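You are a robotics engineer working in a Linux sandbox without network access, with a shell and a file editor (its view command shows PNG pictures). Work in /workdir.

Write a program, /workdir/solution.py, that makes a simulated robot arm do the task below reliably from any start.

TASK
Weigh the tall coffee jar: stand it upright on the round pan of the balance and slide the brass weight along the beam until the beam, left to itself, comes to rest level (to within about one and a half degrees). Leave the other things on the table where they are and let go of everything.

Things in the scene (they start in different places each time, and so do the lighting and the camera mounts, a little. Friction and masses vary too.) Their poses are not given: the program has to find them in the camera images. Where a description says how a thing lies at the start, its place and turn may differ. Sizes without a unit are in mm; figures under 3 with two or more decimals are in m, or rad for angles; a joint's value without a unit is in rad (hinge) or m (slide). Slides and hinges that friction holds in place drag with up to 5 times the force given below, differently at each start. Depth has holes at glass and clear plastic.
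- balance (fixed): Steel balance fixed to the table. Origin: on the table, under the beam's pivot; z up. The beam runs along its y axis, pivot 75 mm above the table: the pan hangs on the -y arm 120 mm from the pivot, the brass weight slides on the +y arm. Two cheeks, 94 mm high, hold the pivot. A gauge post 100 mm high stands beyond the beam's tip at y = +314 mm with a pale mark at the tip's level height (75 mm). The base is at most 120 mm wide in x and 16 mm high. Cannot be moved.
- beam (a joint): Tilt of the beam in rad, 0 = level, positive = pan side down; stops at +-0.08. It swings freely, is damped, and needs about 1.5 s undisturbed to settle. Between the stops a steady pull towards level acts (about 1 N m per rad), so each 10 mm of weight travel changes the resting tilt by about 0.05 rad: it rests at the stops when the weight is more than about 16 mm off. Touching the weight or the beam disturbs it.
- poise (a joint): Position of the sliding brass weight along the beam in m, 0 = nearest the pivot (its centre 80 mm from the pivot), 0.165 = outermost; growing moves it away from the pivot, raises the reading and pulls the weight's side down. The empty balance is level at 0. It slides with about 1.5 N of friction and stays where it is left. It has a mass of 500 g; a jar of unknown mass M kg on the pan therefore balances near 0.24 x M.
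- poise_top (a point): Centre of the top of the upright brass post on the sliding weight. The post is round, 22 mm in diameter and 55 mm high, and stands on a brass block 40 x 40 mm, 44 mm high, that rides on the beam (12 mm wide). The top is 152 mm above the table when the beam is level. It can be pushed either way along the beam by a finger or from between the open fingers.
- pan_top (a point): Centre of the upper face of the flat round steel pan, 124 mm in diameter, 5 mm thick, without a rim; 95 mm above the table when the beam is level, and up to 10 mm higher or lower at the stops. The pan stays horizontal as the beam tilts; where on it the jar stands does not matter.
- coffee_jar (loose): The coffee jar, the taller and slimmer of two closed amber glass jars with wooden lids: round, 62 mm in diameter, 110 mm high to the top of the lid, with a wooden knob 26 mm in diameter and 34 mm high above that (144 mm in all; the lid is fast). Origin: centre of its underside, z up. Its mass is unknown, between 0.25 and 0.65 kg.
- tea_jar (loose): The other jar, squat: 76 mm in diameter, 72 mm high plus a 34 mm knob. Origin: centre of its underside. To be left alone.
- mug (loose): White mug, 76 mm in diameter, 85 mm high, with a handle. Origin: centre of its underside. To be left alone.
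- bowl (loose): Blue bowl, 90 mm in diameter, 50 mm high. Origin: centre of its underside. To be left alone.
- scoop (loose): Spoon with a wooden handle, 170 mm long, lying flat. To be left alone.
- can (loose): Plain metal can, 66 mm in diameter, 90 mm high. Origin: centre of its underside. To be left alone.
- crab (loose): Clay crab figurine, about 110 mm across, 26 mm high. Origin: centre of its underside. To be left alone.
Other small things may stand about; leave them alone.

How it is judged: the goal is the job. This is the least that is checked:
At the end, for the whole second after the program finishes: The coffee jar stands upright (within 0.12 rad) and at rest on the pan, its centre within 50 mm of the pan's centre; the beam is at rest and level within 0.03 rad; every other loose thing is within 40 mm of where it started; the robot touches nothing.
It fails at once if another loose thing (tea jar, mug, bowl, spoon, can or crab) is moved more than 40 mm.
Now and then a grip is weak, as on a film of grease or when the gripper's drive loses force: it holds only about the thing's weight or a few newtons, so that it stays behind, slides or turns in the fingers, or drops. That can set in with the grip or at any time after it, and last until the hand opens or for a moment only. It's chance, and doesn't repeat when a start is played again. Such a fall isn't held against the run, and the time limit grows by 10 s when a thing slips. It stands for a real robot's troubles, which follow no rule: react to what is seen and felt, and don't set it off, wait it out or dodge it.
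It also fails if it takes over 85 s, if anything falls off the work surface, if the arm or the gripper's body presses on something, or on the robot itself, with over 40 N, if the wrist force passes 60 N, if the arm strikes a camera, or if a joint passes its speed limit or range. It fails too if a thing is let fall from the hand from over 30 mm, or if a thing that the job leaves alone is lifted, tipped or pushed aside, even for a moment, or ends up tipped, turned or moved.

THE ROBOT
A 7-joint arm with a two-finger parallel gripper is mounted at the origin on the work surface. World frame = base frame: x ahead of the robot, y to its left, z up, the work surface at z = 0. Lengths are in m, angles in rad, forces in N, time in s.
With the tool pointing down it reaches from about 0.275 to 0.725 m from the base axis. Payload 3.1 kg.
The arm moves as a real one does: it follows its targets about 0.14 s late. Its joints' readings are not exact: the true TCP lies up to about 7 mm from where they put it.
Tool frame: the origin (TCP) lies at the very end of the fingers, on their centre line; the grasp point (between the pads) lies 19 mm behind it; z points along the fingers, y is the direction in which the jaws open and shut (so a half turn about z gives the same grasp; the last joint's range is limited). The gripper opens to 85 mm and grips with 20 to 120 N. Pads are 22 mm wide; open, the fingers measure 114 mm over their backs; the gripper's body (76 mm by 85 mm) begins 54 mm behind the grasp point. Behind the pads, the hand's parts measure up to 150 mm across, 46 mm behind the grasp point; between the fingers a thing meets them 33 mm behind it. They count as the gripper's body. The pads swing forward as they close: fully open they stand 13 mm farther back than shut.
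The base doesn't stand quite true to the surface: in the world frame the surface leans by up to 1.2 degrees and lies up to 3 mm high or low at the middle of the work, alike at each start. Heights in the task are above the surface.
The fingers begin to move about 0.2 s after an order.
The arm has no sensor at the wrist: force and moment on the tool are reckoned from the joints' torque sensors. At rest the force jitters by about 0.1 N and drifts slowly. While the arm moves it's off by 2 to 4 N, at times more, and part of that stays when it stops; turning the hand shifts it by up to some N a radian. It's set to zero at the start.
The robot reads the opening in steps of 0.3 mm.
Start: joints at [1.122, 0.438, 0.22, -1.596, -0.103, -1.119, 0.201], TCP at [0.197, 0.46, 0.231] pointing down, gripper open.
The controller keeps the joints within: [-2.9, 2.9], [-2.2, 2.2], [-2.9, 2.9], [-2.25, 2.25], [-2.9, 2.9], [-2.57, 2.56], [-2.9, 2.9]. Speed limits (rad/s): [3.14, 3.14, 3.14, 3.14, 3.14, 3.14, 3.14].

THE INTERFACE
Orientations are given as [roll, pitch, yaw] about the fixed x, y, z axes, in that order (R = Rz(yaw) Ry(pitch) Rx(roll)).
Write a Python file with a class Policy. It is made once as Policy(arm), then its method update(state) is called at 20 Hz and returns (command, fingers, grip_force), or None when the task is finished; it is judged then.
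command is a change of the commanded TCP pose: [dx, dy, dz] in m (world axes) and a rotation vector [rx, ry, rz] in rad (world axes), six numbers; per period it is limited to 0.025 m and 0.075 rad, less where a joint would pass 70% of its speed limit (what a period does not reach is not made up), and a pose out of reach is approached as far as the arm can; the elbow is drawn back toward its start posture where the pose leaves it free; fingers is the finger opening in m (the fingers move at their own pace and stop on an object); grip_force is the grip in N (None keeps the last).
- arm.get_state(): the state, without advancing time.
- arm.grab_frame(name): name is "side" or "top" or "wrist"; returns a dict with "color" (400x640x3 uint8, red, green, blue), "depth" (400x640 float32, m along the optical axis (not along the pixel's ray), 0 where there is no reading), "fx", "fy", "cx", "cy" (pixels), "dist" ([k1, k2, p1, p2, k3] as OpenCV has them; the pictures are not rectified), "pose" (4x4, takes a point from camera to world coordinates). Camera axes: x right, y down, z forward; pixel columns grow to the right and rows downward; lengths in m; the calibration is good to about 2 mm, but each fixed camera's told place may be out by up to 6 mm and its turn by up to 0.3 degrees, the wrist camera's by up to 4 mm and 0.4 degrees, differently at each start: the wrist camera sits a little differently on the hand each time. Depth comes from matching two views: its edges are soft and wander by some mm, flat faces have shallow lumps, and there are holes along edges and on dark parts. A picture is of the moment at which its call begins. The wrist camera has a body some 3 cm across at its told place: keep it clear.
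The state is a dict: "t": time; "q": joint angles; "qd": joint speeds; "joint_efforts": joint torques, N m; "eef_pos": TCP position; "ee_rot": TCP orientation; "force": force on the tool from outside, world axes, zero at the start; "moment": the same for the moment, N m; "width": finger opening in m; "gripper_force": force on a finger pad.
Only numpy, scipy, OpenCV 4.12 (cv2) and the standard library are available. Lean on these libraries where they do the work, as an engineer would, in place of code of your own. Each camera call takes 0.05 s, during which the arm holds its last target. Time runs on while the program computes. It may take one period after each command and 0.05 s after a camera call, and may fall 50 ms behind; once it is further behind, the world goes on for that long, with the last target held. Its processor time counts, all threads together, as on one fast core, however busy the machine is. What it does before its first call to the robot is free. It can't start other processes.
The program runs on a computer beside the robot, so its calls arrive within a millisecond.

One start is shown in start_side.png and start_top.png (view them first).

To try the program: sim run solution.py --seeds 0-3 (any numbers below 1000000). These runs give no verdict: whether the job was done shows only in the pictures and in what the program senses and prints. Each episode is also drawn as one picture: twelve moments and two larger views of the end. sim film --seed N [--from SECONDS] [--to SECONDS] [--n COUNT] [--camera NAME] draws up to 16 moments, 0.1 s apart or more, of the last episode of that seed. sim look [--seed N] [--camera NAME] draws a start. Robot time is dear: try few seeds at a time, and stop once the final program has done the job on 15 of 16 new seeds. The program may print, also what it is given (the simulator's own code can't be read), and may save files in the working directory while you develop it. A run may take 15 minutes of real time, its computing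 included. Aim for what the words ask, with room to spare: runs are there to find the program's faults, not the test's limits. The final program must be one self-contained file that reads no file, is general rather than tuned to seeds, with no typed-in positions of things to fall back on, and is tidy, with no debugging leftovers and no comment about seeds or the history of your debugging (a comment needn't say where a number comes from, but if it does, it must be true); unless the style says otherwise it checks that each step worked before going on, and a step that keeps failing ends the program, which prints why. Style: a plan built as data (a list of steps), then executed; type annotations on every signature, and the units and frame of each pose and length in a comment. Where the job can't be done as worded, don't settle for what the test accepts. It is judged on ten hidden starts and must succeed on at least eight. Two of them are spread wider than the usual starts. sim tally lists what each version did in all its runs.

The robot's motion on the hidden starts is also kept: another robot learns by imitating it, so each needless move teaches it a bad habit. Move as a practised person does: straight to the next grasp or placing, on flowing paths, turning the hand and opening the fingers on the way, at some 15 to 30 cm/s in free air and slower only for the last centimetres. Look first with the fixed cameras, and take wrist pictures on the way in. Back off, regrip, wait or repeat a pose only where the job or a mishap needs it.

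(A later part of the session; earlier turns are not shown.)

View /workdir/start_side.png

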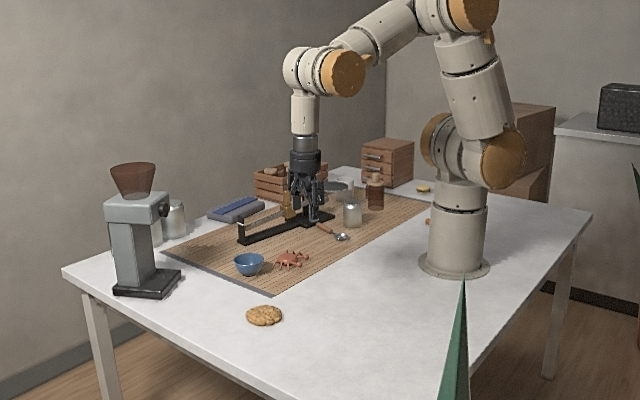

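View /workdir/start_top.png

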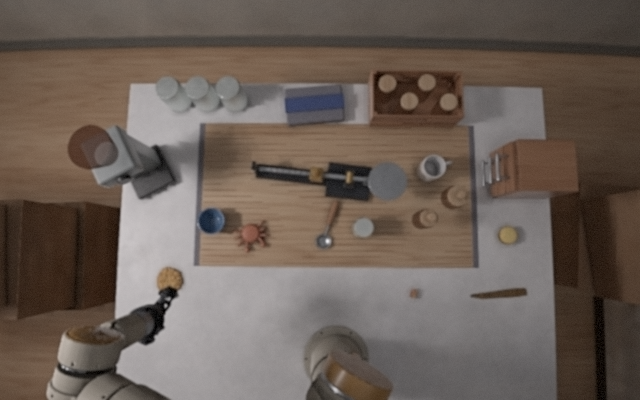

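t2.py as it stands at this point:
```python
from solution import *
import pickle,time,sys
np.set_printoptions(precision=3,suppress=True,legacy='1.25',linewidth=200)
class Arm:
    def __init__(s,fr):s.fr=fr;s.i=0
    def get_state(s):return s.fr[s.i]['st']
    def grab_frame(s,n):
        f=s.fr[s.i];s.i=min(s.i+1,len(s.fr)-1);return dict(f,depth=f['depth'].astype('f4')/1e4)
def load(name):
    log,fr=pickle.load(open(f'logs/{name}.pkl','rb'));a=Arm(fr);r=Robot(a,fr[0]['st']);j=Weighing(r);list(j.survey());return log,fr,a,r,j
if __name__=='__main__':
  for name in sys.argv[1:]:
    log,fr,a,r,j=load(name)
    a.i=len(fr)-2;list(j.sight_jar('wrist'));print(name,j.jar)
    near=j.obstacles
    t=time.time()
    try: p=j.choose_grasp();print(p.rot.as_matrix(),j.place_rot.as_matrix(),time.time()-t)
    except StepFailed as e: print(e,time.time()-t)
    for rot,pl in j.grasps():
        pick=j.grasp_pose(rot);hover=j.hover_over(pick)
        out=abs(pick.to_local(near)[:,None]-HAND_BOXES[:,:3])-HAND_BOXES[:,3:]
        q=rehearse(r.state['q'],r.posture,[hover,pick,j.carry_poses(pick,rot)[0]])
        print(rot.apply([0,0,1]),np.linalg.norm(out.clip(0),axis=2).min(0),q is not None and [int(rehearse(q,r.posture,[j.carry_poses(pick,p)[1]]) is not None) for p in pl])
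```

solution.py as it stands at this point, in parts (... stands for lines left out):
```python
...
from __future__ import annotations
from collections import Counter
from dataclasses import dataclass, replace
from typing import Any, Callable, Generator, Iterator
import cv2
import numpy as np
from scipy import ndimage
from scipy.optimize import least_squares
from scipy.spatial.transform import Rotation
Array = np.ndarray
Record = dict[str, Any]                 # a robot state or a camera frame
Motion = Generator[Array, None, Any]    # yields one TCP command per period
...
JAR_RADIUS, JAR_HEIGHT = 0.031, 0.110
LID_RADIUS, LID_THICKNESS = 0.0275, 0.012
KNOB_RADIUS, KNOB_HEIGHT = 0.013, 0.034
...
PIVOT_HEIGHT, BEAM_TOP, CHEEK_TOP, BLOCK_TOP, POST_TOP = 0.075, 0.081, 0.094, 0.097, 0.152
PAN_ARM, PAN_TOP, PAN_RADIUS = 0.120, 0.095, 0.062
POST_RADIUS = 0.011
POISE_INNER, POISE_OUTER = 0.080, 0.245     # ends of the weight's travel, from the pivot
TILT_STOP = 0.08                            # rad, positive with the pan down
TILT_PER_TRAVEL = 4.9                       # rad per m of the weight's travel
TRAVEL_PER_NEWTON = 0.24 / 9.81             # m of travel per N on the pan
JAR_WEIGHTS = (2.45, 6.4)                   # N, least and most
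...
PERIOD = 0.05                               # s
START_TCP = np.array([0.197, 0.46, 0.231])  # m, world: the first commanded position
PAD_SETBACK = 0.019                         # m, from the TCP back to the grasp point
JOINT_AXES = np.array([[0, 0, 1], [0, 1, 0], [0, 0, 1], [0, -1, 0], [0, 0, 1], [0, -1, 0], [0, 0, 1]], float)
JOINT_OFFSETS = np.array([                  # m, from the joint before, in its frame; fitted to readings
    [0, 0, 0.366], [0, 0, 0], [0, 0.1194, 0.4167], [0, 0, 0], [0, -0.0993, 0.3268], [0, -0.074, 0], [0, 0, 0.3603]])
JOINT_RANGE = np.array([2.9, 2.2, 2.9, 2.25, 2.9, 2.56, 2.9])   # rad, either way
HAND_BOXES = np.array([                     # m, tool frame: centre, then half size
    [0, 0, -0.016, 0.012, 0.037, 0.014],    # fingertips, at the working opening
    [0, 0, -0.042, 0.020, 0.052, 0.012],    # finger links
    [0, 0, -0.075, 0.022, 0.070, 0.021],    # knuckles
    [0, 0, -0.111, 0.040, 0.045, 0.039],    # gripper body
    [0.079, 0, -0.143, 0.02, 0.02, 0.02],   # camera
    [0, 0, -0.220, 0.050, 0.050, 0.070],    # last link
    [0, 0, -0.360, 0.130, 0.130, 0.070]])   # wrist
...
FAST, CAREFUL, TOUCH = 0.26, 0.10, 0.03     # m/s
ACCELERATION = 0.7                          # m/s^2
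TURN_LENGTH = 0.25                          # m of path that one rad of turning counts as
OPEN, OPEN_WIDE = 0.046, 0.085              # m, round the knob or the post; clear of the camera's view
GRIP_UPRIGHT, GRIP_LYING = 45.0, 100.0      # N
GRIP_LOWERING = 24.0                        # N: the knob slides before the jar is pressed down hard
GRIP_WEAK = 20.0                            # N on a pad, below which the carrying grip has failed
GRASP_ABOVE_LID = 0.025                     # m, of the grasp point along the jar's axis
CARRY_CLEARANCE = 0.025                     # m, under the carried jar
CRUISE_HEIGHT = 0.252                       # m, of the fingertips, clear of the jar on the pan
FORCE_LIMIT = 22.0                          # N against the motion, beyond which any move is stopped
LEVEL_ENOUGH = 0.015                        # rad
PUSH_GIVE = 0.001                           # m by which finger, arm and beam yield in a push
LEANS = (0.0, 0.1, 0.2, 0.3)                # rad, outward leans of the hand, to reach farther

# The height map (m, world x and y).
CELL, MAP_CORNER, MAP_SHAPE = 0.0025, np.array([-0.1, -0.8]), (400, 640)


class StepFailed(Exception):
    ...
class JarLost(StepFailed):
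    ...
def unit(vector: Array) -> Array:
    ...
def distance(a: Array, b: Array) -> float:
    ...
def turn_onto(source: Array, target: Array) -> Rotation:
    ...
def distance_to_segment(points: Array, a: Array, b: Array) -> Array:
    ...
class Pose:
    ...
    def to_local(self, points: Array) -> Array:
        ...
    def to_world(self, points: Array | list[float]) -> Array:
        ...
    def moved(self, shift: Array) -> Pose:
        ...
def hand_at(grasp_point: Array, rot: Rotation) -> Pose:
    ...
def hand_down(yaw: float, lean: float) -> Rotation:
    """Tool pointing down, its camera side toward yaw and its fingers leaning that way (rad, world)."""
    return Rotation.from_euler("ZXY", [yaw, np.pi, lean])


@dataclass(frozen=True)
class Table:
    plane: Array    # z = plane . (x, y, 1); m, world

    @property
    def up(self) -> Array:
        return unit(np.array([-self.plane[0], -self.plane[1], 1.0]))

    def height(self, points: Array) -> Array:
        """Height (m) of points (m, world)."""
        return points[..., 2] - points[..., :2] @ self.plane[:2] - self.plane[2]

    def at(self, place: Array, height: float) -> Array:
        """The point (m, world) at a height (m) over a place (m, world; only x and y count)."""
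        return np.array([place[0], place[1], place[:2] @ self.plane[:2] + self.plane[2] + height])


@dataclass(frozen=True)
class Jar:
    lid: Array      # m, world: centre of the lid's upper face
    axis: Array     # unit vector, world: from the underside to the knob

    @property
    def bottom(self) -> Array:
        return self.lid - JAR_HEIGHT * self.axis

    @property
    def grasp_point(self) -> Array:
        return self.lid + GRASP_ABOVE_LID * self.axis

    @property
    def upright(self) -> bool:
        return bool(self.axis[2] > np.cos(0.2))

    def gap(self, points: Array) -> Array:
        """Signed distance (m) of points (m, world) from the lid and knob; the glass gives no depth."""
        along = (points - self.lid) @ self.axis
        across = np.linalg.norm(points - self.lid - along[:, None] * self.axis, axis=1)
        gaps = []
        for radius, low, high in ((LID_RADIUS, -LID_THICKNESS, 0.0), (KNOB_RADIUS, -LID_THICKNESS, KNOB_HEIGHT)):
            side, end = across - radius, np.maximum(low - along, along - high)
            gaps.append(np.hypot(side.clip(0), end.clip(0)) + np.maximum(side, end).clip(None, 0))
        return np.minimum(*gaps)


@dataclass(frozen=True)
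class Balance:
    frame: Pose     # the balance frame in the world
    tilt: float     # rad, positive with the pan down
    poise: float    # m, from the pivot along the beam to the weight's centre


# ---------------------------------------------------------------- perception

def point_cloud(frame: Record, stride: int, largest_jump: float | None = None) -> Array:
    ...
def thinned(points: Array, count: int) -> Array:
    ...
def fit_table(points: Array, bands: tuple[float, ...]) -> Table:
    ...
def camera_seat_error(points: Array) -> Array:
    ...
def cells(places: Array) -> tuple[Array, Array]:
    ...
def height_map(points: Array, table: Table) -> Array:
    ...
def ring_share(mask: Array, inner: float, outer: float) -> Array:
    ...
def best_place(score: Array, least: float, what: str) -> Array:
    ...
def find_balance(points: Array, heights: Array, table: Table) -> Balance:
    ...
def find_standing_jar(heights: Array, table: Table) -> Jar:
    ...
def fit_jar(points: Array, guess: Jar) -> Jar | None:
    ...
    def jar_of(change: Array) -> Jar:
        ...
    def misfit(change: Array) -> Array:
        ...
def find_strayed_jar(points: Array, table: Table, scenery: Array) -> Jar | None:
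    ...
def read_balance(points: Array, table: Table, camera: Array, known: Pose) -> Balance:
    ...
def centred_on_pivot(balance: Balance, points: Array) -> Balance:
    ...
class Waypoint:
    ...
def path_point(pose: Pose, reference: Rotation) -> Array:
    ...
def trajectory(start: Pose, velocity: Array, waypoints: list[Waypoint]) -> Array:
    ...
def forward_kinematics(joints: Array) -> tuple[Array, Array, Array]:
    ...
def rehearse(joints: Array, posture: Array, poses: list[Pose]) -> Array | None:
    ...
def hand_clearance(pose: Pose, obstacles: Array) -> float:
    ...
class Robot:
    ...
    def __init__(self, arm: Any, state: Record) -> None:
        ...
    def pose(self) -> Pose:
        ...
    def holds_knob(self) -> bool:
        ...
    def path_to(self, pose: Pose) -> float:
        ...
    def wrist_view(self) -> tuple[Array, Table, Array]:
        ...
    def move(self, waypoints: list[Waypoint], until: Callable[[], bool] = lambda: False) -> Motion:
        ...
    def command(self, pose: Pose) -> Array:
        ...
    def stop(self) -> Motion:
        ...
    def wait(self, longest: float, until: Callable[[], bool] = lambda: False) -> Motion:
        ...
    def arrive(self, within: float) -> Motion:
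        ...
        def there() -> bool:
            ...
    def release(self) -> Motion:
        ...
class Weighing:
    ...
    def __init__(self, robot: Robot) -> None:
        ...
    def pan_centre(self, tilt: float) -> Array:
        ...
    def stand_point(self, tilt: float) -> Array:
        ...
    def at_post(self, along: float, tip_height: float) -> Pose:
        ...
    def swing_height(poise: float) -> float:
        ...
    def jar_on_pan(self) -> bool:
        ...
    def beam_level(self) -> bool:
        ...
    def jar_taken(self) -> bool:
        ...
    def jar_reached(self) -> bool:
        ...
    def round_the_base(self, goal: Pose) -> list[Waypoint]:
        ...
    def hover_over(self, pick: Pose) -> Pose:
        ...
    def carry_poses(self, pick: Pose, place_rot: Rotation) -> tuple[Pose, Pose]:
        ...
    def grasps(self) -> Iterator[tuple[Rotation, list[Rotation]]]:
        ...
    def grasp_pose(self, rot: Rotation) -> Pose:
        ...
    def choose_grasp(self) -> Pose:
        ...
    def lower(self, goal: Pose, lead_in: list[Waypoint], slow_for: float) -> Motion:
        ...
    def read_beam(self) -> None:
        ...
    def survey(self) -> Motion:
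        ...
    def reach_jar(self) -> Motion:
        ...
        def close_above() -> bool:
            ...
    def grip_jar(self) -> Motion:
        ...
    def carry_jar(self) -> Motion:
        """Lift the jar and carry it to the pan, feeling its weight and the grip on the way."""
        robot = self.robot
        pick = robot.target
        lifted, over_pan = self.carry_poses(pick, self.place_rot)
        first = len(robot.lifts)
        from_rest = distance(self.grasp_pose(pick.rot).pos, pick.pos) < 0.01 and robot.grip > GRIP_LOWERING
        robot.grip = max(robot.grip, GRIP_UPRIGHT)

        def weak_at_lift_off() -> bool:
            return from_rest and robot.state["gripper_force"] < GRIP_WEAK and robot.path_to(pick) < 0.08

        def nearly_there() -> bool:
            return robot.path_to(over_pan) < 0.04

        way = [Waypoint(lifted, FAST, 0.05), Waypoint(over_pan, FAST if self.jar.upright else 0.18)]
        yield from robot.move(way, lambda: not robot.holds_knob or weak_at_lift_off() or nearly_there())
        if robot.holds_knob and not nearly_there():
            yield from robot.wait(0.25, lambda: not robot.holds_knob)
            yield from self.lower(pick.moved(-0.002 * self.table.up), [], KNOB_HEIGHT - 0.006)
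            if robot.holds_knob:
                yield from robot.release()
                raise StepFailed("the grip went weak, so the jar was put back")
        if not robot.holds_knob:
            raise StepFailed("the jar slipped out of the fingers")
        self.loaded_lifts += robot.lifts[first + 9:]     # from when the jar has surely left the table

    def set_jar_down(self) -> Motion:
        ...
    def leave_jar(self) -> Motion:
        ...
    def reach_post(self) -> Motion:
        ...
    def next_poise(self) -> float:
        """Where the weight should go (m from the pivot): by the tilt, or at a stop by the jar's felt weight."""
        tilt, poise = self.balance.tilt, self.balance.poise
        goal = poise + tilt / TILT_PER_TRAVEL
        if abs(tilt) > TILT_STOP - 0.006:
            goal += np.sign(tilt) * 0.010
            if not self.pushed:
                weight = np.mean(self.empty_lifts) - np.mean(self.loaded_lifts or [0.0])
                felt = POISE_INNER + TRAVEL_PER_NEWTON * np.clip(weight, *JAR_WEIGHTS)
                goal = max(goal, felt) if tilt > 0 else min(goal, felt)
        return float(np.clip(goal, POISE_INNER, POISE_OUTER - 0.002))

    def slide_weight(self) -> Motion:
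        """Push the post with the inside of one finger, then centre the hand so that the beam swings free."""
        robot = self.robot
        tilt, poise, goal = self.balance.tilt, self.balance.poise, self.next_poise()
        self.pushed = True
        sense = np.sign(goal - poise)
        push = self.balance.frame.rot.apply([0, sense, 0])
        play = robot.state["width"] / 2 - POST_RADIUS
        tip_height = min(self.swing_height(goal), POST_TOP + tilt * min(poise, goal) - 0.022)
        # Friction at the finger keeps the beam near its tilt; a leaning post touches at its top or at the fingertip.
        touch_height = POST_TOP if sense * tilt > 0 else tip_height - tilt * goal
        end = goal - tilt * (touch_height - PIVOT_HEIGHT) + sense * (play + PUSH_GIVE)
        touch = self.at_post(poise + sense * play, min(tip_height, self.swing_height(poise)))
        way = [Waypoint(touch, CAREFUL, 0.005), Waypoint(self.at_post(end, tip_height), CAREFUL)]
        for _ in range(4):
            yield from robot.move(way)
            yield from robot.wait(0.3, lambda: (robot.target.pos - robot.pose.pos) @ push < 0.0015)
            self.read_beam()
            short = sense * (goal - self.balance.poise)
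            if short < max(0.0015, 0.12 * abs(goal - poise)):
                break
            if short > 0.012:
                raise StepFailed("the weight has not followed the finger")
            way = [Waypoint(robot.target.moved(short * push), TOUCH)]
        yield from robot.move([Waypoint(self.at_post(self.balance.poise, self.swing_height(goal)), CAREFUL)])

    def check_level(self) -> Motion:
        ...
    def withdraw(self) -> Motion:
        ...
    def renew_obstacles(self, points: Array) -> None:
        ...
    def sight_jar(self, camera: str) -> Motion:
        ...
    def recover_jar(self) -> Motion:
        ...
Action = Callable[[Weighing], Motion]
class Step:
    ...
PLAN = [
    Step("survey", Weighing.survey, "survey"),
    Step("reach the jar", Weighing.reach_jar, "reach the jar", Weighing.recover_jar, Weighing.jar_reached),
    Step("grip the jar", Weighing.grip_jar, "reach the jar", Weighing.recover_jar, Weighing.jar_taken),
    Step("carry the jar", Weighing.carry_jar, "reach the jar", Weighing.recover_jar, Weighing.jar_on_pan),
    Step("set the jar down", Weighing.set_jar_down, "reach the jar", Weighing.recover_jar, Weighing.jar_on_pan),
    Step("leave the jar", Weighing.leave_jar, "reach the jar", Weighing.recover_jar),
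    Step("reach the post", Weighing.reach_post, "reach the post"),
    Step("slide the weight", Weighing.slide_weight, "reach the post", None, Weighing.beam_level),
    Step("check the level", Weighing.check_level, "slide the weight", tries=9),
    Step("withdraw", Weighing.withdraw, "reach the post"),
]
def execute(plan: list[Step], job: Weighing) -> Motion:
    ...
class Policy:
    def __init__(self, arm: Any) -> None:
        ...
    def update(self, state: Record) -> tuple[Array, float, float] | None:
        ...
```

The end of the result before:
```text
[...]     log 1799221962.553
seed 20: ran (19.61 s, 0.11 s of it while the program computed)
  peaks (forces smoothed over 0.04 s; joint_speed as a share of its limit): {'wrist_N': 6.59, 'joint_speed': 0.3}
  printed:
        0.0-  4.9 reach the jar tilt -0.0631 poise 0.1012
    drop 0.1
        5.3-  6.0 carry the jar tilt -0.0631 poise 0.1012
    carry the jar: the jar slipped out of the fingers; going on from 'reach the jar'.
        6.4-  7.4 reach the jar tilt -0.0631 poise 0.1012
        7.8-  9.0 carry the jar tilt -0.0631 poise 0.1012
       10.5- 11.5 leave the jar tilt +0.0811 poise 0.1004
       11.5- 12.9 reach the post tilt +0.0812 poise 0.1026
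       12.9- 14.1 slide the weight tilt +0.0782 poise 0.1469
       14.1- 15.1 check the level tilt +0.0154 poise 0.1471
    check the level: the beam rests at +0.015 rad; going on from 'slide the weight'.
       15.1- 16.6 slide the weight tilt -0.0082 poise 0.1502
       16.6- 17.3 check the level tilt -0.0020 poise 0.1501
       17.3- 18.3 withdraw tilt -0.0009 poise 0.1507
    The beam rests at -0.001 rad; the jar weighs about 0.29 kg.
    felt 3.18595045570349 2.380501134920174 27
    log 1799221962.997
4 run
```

```bash
cd /workdir; cat > t6.py <<'E'
from t2 import *
import glob
for n in sorted(glob.glob('logs/17992218*.pkl')+glob.glob('logs/17992219*.pkl')):
    log,fr,a,r,j=load(n[5:-4]);last=None;s=''
    for i,f in enumerate(fr):
        if f['tag'] in('reach the post','slide the weight','check the level'):
            a.i=i;b=read_balance(*r.wrist_view(),j.balance.frame);h=b.frame.to_local(r.pose.pos)[1]
            if f['tag']=='slide the weight':
                if last[0]!=f['tag']: s+=f"\n  from tilt {last[1].tilt:+.3f} want {last[1].tilt/4.9*1e3:+.1f}: ";p0=last[1].poise
                ref=[l for l in log if l['t']<f['st']['t']][-1]['ref']
                s+=f"[moved {(b.poise-p0)*1e3:+.1f} tilt {b.tilt:+.3f} hand-poise {(h-b.poise)*1e3:+.1f} lag {(b.frame.to_local(ref)[1]-h)*1e3:+.1f}] "
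            last=(f['tag'],b)
    print(n,s)
E
python3 t6.py
```

```text
logs/1799221807.710.pkl 
  from tilt +0.081 want +16.6: [moved +106.9 tilt +0.075 hand-poise +5.7 lag +1.9] 
  from tilt +0.020 want +4.1: [moved +1.4 tilt +0.006 hand-poise +11.6 lag +2.8] [moved +3.3 tilt +0.006 hand-poise +12.2 lag +3.0] 
logs/1799221807.810.pkl 
  from tilt +0.081 want +16.5: [moved +30.9 tilt +0.080 hand-poise +5.8 lag +1.3] 
  from tilt +0.043 want +8.9: [moved +7.4 tilt +0.027 hand-poise +10.3 lag +0.9] 
logs/1799221807.906.pkl 
  from tilt +0.080 want +16.3: [moved +49.3 tilt +0.074 hand-poise +6.2 lag +1.0] 
  from tilt +0.021 want +4.3: [moved +1.7 tilt -0.001 hand-poise +12.3 lag +1.8] [moved +5.0 tilt -0.001 hand-poise +12.2 lag +1.3] 
logs/1799221962.553.pkl 
  from tilt +0.082 want +16.8: [moved +78.1 tilt +0.071 hand-poise +6.5 lag +3.1] 
  from tilt -0.025 want -5.2: [moved -3.7 tilt -0.018 hand-poise -9.8 lag -2.0] 
logs/1799221962.555.pkl 
  from tilt +0.080 want +16.4: [moved +41.3 tilt +0.074 hand-poise +6.4 lag +1.5] 
  from tilt +0.061 want +12.4: [moved +8.8 tilt +0.023 hand-poise +10.7 lag +1.4] [moved +13.1 tilt +0.024 hand-poise +10.6 lag +0.8] 
logs/1799221962.567.pkl 
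  from tilt +0.082 want +16.8: [moved +104.8 tilt +0.075 hand-poise +5.8 lag +1.9] 
  from tilt +0.029 want +6.0: [moved +2.5 tilt +0.013 hand-poise +11.1 lag +3.2] [moved +6.2 tilt +0.013 hand-poise +10.8 lag +3.4] 
logs/1799221962.997.pkl 
  from tilt +0.081 want +16.6: [moved +44.4 tilt +0.078 hand-poise +5.6 lag +1.5] 
  from tilt +0.015 want +3.1: [moved +0.8 tilt -0.005 hand-poise +12.1 lag +2.1] [moved +3.2 tilt -0.007 hand-poise +12.4 lag +1.7]
```

```bash
cd /workdir; python3 - <<'E'
s=open('solution.py').read()
def rep(a,b):
    global s
    assert s.count(a)==1,(s.count(a),a)
    s=s.replace(a,b)
rep("PUSH_GIVE = 0.001                           # m by which finger, arm and beam yield in a push\n","PUSH_GIVE = 0.001                           # m by which finger and arm yield in a push\nBEAM_GIVE = 0.0025                          # m more in an outward push, as a beam off its stop dips first\n")
rep("        end = goal - tilt * (touch_height - PIVOT_HEIGHT) + sense * (play + PUSH_GIVE)\n","        give = PUSH_GIVE + (BEAM_GIVE if sense > 0 and not self.balance.at_stop else 0.0)\n        end = goal - tilt * (touch_height - PIVOT_HEIGHT) + sense * (play + give)\n")
rep("if abs(tilt) > TILT_STOP - 0.006:","if self.balance.at_stop:")
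rep('''    poise: float    # m, from the pivot along the beam to the weight's centre
''','''    poise: float    # m, from the pivot along the beam to the weight's centre

    @property
    def at_stop(self) -> bool:
        return abs(self.tilt) > TILT_STOP - 0.006
''')
rep("        from_rest = distance(self.grasp_pose(pick.rot).pos, pick.pos) < 0.01 and robot.grip > GRIP_LOWERING\n","        just_gripped = distance(self.grasp_pose(pick.rot).pos, pick.pos) < 0.01 and robot.grip > GRIP_LOWERING\n")
rep("return from_rest and","return just_gripped and")
open('solution.py','w').write(s)
E
awk 'length>120' solution.py; sim run solution.py --seeds 100-107 | grep -v drawn
```

```text
seed 100: ran (17.0 s, 0.15 s of it while the program computed)
  peaks (forces smoothed over 0.04 s; joint_speed as a share of its limit): {'wrist_N': 8.4, 'joint_speed': 0.2}
  printed:
    check the level: the beam rests at +0.044 rad; going on from 'slide the weight'.
    The beam rests at -0.002 rad; the jar weighs about 0.27 kg.
seed 101: ran (15.12 s, 0.12 s of it while the program computed)
  peaks (forces smoothed over 0.04 s; joint_speed as a share of its limit): {'wrist_N': 6.92, 'joint_speed': 0.21}
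  printed:
    The beam rests at +0.001 rad; the jar weighs about 0.39 kg.
seed 102: ran (15.98 s, 0.13 s of it while the program computed)
  peaks (forces smoothed over 0.04 s; joint_speed as a share of its limit): {'wrist_N': 9.03, 'joint_speed': 0.18}
  printed:
    The beam rests at +0.014 rad; the jar weighs about 0.43 kg.
seed 103: ran (16.85 s, 0.1 s of it while the program computed)
  peaks (forces smoothed over 0.04 s; joint_speed as a share of its limit): {'wrist_N': 7.87, 'joint_speed': 0.2}
  printed:
    check the level: the beam rests at +0.037 rad; going on from 'slide the weight'.
    The beam rests at -0.004 rad; the jar weighs about 0.35 kg.
seed 104: ran (17.48 s, 0.08 s of it while the program computed)
  peaks (forces smoothed over 0.04 s; joint_speed as a share of its limit): {'wrist_N': 6.94, 'joint_speed': 0.24}
  printed:
    check the level: the beam rests at +0.027 rad; going on from 'slide the weight'.
    The beam rests at +0.006 rad; the jar weighs about 0.51 kg.
seed 105: ran (16.92 s, 0.07 s of it while the program computed)
  peaks (forces smoothed over 0.04 s; joint_speed as a share of its limit): {'wrist_N': 7.28, 'joint_speed': 0.2}
  printed:
    check the level: the beam rests at -0.020 rad; going on from 'slide the weight'.
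    The beam rests at +0.003 rad; the jar weighs about 0.49 kg.
seed 106: ran (17.4 s, 0.1 s of it while the program computed)
  peaks (forces smoothed over 0.04 s; joint_speed as a share of its limit): {'wrist_N': 8.11, 'joint_speed': 0.25}
  printed:
    check the level: the beam rests at +0.046 rad; going on from 'slide the weight'.
    The beam rests at +0.004 rad; the jar weighs about 0.62 kg.
seed 107: ran (14.5 s, 0.1 s of it while the program computed)
  peaks (forces smoothed over 0.04 s; joint_speed as a share of its limit): {'wrist_N': 7.04, 'joint_speed': 0.25}
  printed:
    The beam rests at +0.011 rad; the jar weighs about 0.34 kg.
8 run
```

```bash
cd /workdir; sim run solution.py --seeds 108-115 | grep -v drawn; sim tally; python3 - <<'E'
import cv2,numpy as np,glob
ims=[]
for k in range(100,116):
    f=glob.glob(f'pics/film_*_{k}.png')[0];im=cv2.imread(f)[675:]
    ims.append(np.hstack([cv2.resize(im[:,:600],(300,225)),cv2.resize(im[90:290,750:1080],(300,225))]))
cv2.imwrite('m.png',np.vstack([np.hstack(ims[i:i+3]+[ims[0]*0]*(3-len(ims[i:i+3]))) for i in range(0,16,3)]))
E
```

View /workdir/m.png

```text
seed 108: ran (18.67 s, 0.12 s of it while the program computed)
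  peaks (forces smoothed over 0.04 s; joint_speed as a share of its limit): {'wrist_N': 8.79, 'joint_speed': 0.25}
  printed:
    check the level: the beam rests at +0.019 rad; going on from 'slide the weight'.
    The beam rests at +0.002 rad; the jar weighs about 0.40 kg.
seed 109: ran (17.8 s, 0.15 s of it while the program computed)
  peaks (forces smoothed over 0.04 s; joint_speed as a share of its limit): {'wrist_N': 5.35, 'joint_speed': 0.19}
  printed:
    check the level: the beam rests at +0.025 rad; going on from 'slide the weight'.
    The beam rests at -0.001 rad; the jar weighs about 0.37 kg.
seed 110: ran (16.49 s, 0.09 s of it while the program computed)
  peaks (forces smoothed over 0.04 s; joint_speed as a share of its limit): {'wrist_N': 9.94, 'joint_speed': 0.35}
  printed:
    check the level: the beam rests at +0.037 rad; going on from 'slide the weight'.
    The beam rests at +0.004 rad; the jar weighs about 0.37 kg.
seed 111: ran (15.81 s, 0.11 s of it while the program computed)
  peaks (forces smoothed over 0.04 s; joint_speed as a share of its limit): {'wrist_N': 5.64, 'joint_speed': 0.29}
  printed:
    check the level: the beam rests at +0.062 rad; going on from 'slide the weight'.
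    The beam rests at -0.015 rad; the jar weighs about 0.30 kg.
seed 112: ran (16.67 s, 0.07 s of it while the program computed)
  peaks (forces smoothed over 0.04 s; joint_speed as a share of its limit): {'wrist_N': 7.27, 'joint_speed': 0.31}
  printed:
    check the level: the beam rests at -0.016 rad; going on from 'slide the weight'.
    The beam rests at +0.006 rad; the jar weighs about 0.56 kg.
seed 113: ran (14.53 s, 0.08 s of it while the program computed)
  peaks (forces smoothed over 0.04 s; joint_speed as a share of its limit): {'wrist_N': 7.5, 'joint_speed': 0.4}
  printed:
    The beam rests at -0.001 rad; the jar weighs about 0.40 kg.
seed 114: ran (19.72 s, 0.07 s of it while the program computed)
  peaks (forces smoothed over 0.04 s; joint_speed as a share of its limit): {'wrist_N': 9.7, 'joint_speed': 0.24}
  printed:
    check the level: the beam rests at +0.078 rad; going on from 'slide the weight'.
    check the level: the beam rests at -0.041 rad; going on from 'slide the weight'.
    The beam rests at -0.001 rad; the jar weighs about 0.44 kg.
seed 115: ran (16.44 s, 0.09 s of it while the program computed)
  peaks (forces smoothed over 0.04 s; joint_speed as a share of its limit): {'wrist_N': 8.03, 'joint_speed': 0.36}
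  printed:
    check the level: the beam rests at +0.030 rad; going on from 'slide the weight'.
    The beam rests at +0.000 rad; the jar weighs about 0.39 kg.
8 run
version 1, cap.py: 1 runs, on seeds 0; peak wrist force 0 N, highest fall 0 mm, largest shift of a thing to be left alone 0 mm
version 2, cap.py: 11 runs, on seeds 1-11; peak wrist force 0 N, highest fall 0 mm, largest shift of a thing to be left alone 0 mm
version 3, ex1.py: 2 runs, on seeds 0-1; peak wrist force 12 N, highest fall 0 mm, largest shift of a thing to be left alone 0 mm
version 4, dev.py: 4 runs, on seeds 0-3; peak wrist force 38 N, highest fall 0 mm, largest shift of a thing to be left alone 0 mm
version 5, dev.py: 4 runs, on seeds 0-3; peak wrist force 16 N, highest fall 0 mm, largest shift of a thing to be left alone 0 mm
version 6, devdrop.py: 4 runs, on seeds 4-7; peak wrist force 20 N, highest fall 103 mm, largest shift of a thing to be left alone 70 mm
version 7, devdrop.py: 4 runs, on seeds 4,7-9; peak wrist force 20 N, highest fall 100 mm, largest shift of a thing to be left alone 56 mm
version 8, dev.py: 8 runs, on seeds 8-15; peak wrist force 17 N, highest fall 0 mm, largest shift of a thing to be left alone 0 mm
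version 9, devdrop.py: 4 runs, on seeds 16-19; peak wrist force 65 N, highest fall 34 mm, largest shift of a thing to be left alone 15 mm
version 10, devdrop.py: 4 runs, on seeds 17-20; peak wrist force 18 N, highest fall 7 mm, largest shift of a thing to be left alone 0 mm
version 11, solution.py as it stands: 16 runs, on seeds 100-115; peak wrist force 10 N, highest fall 0 mm, largest shift of a thing to be left alone 0 mm
```

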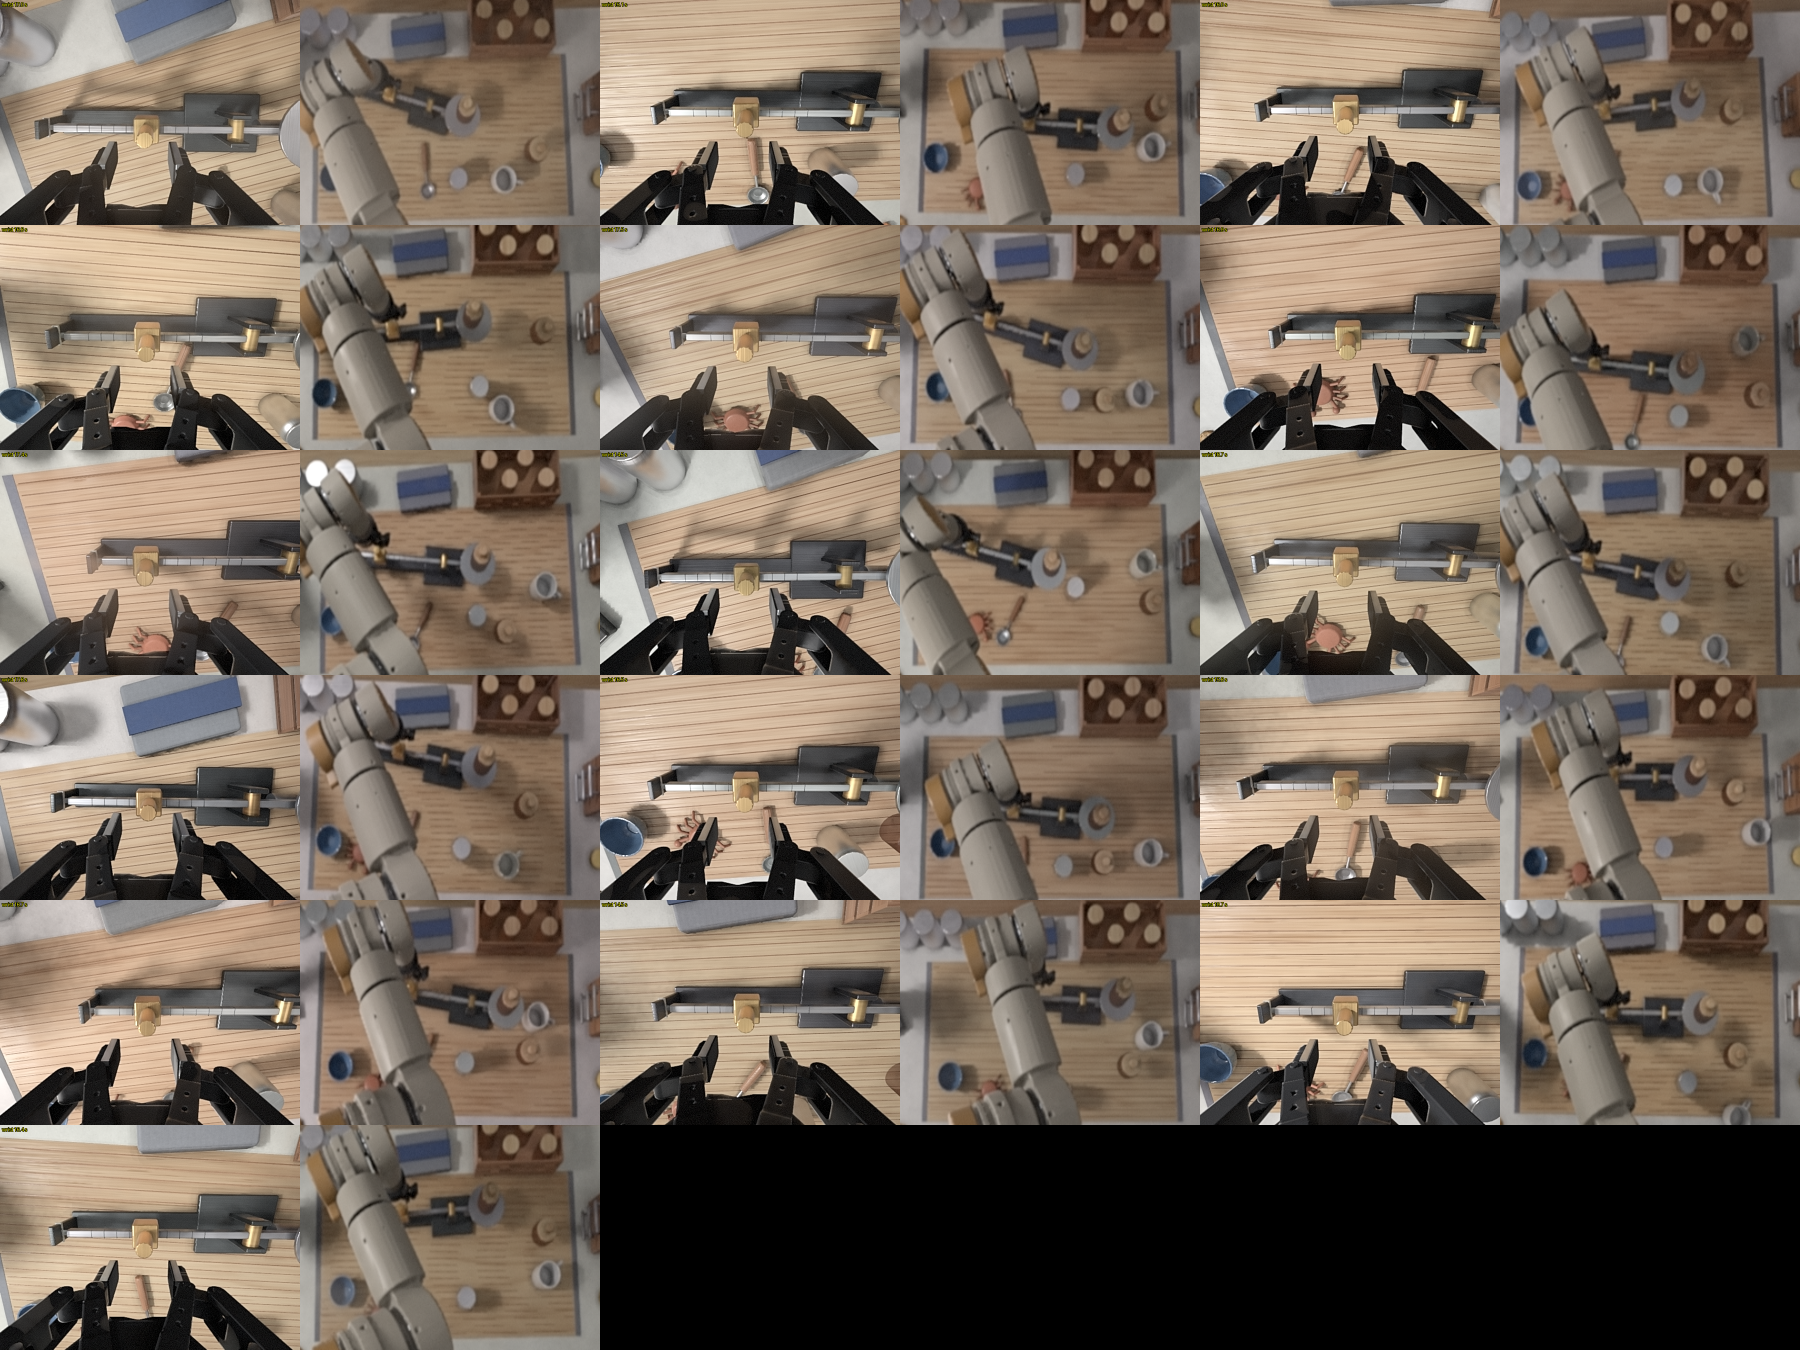

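```bash
cd /workdir; rm -rf logs old ex data __pycache__ cap.py dev.py devdrop.py drop.py drop2.py ex1.py k.py lg.py p1.py t[1-6].py u.py v.py v2.py w.py wrap.py m.png d.png; ls; grep -nE "seed|pickle|open\(|^import|^from" solution.py; sim tally | tail -1
```

```text
pics
solution.py
start_side.png
start_top.png
11:from __future__ import annotations
13:from collections import Counter
14:from dataclasses import dataclass, replace
15:from typing import Any, Callable, Generator, Iterator
17:import cv2
18:import numpy as np
19:from scipy import ndimage
20:from scipy.optimize import least_squares
21:from scipy.spatial.transform import Rotation
version 11, solution.py as it stands: 16 runs, on seeds 100-115; peak wrist force 10 N, highest fall 0 mm, largest shift of a thing to be left alone 0 mm
```

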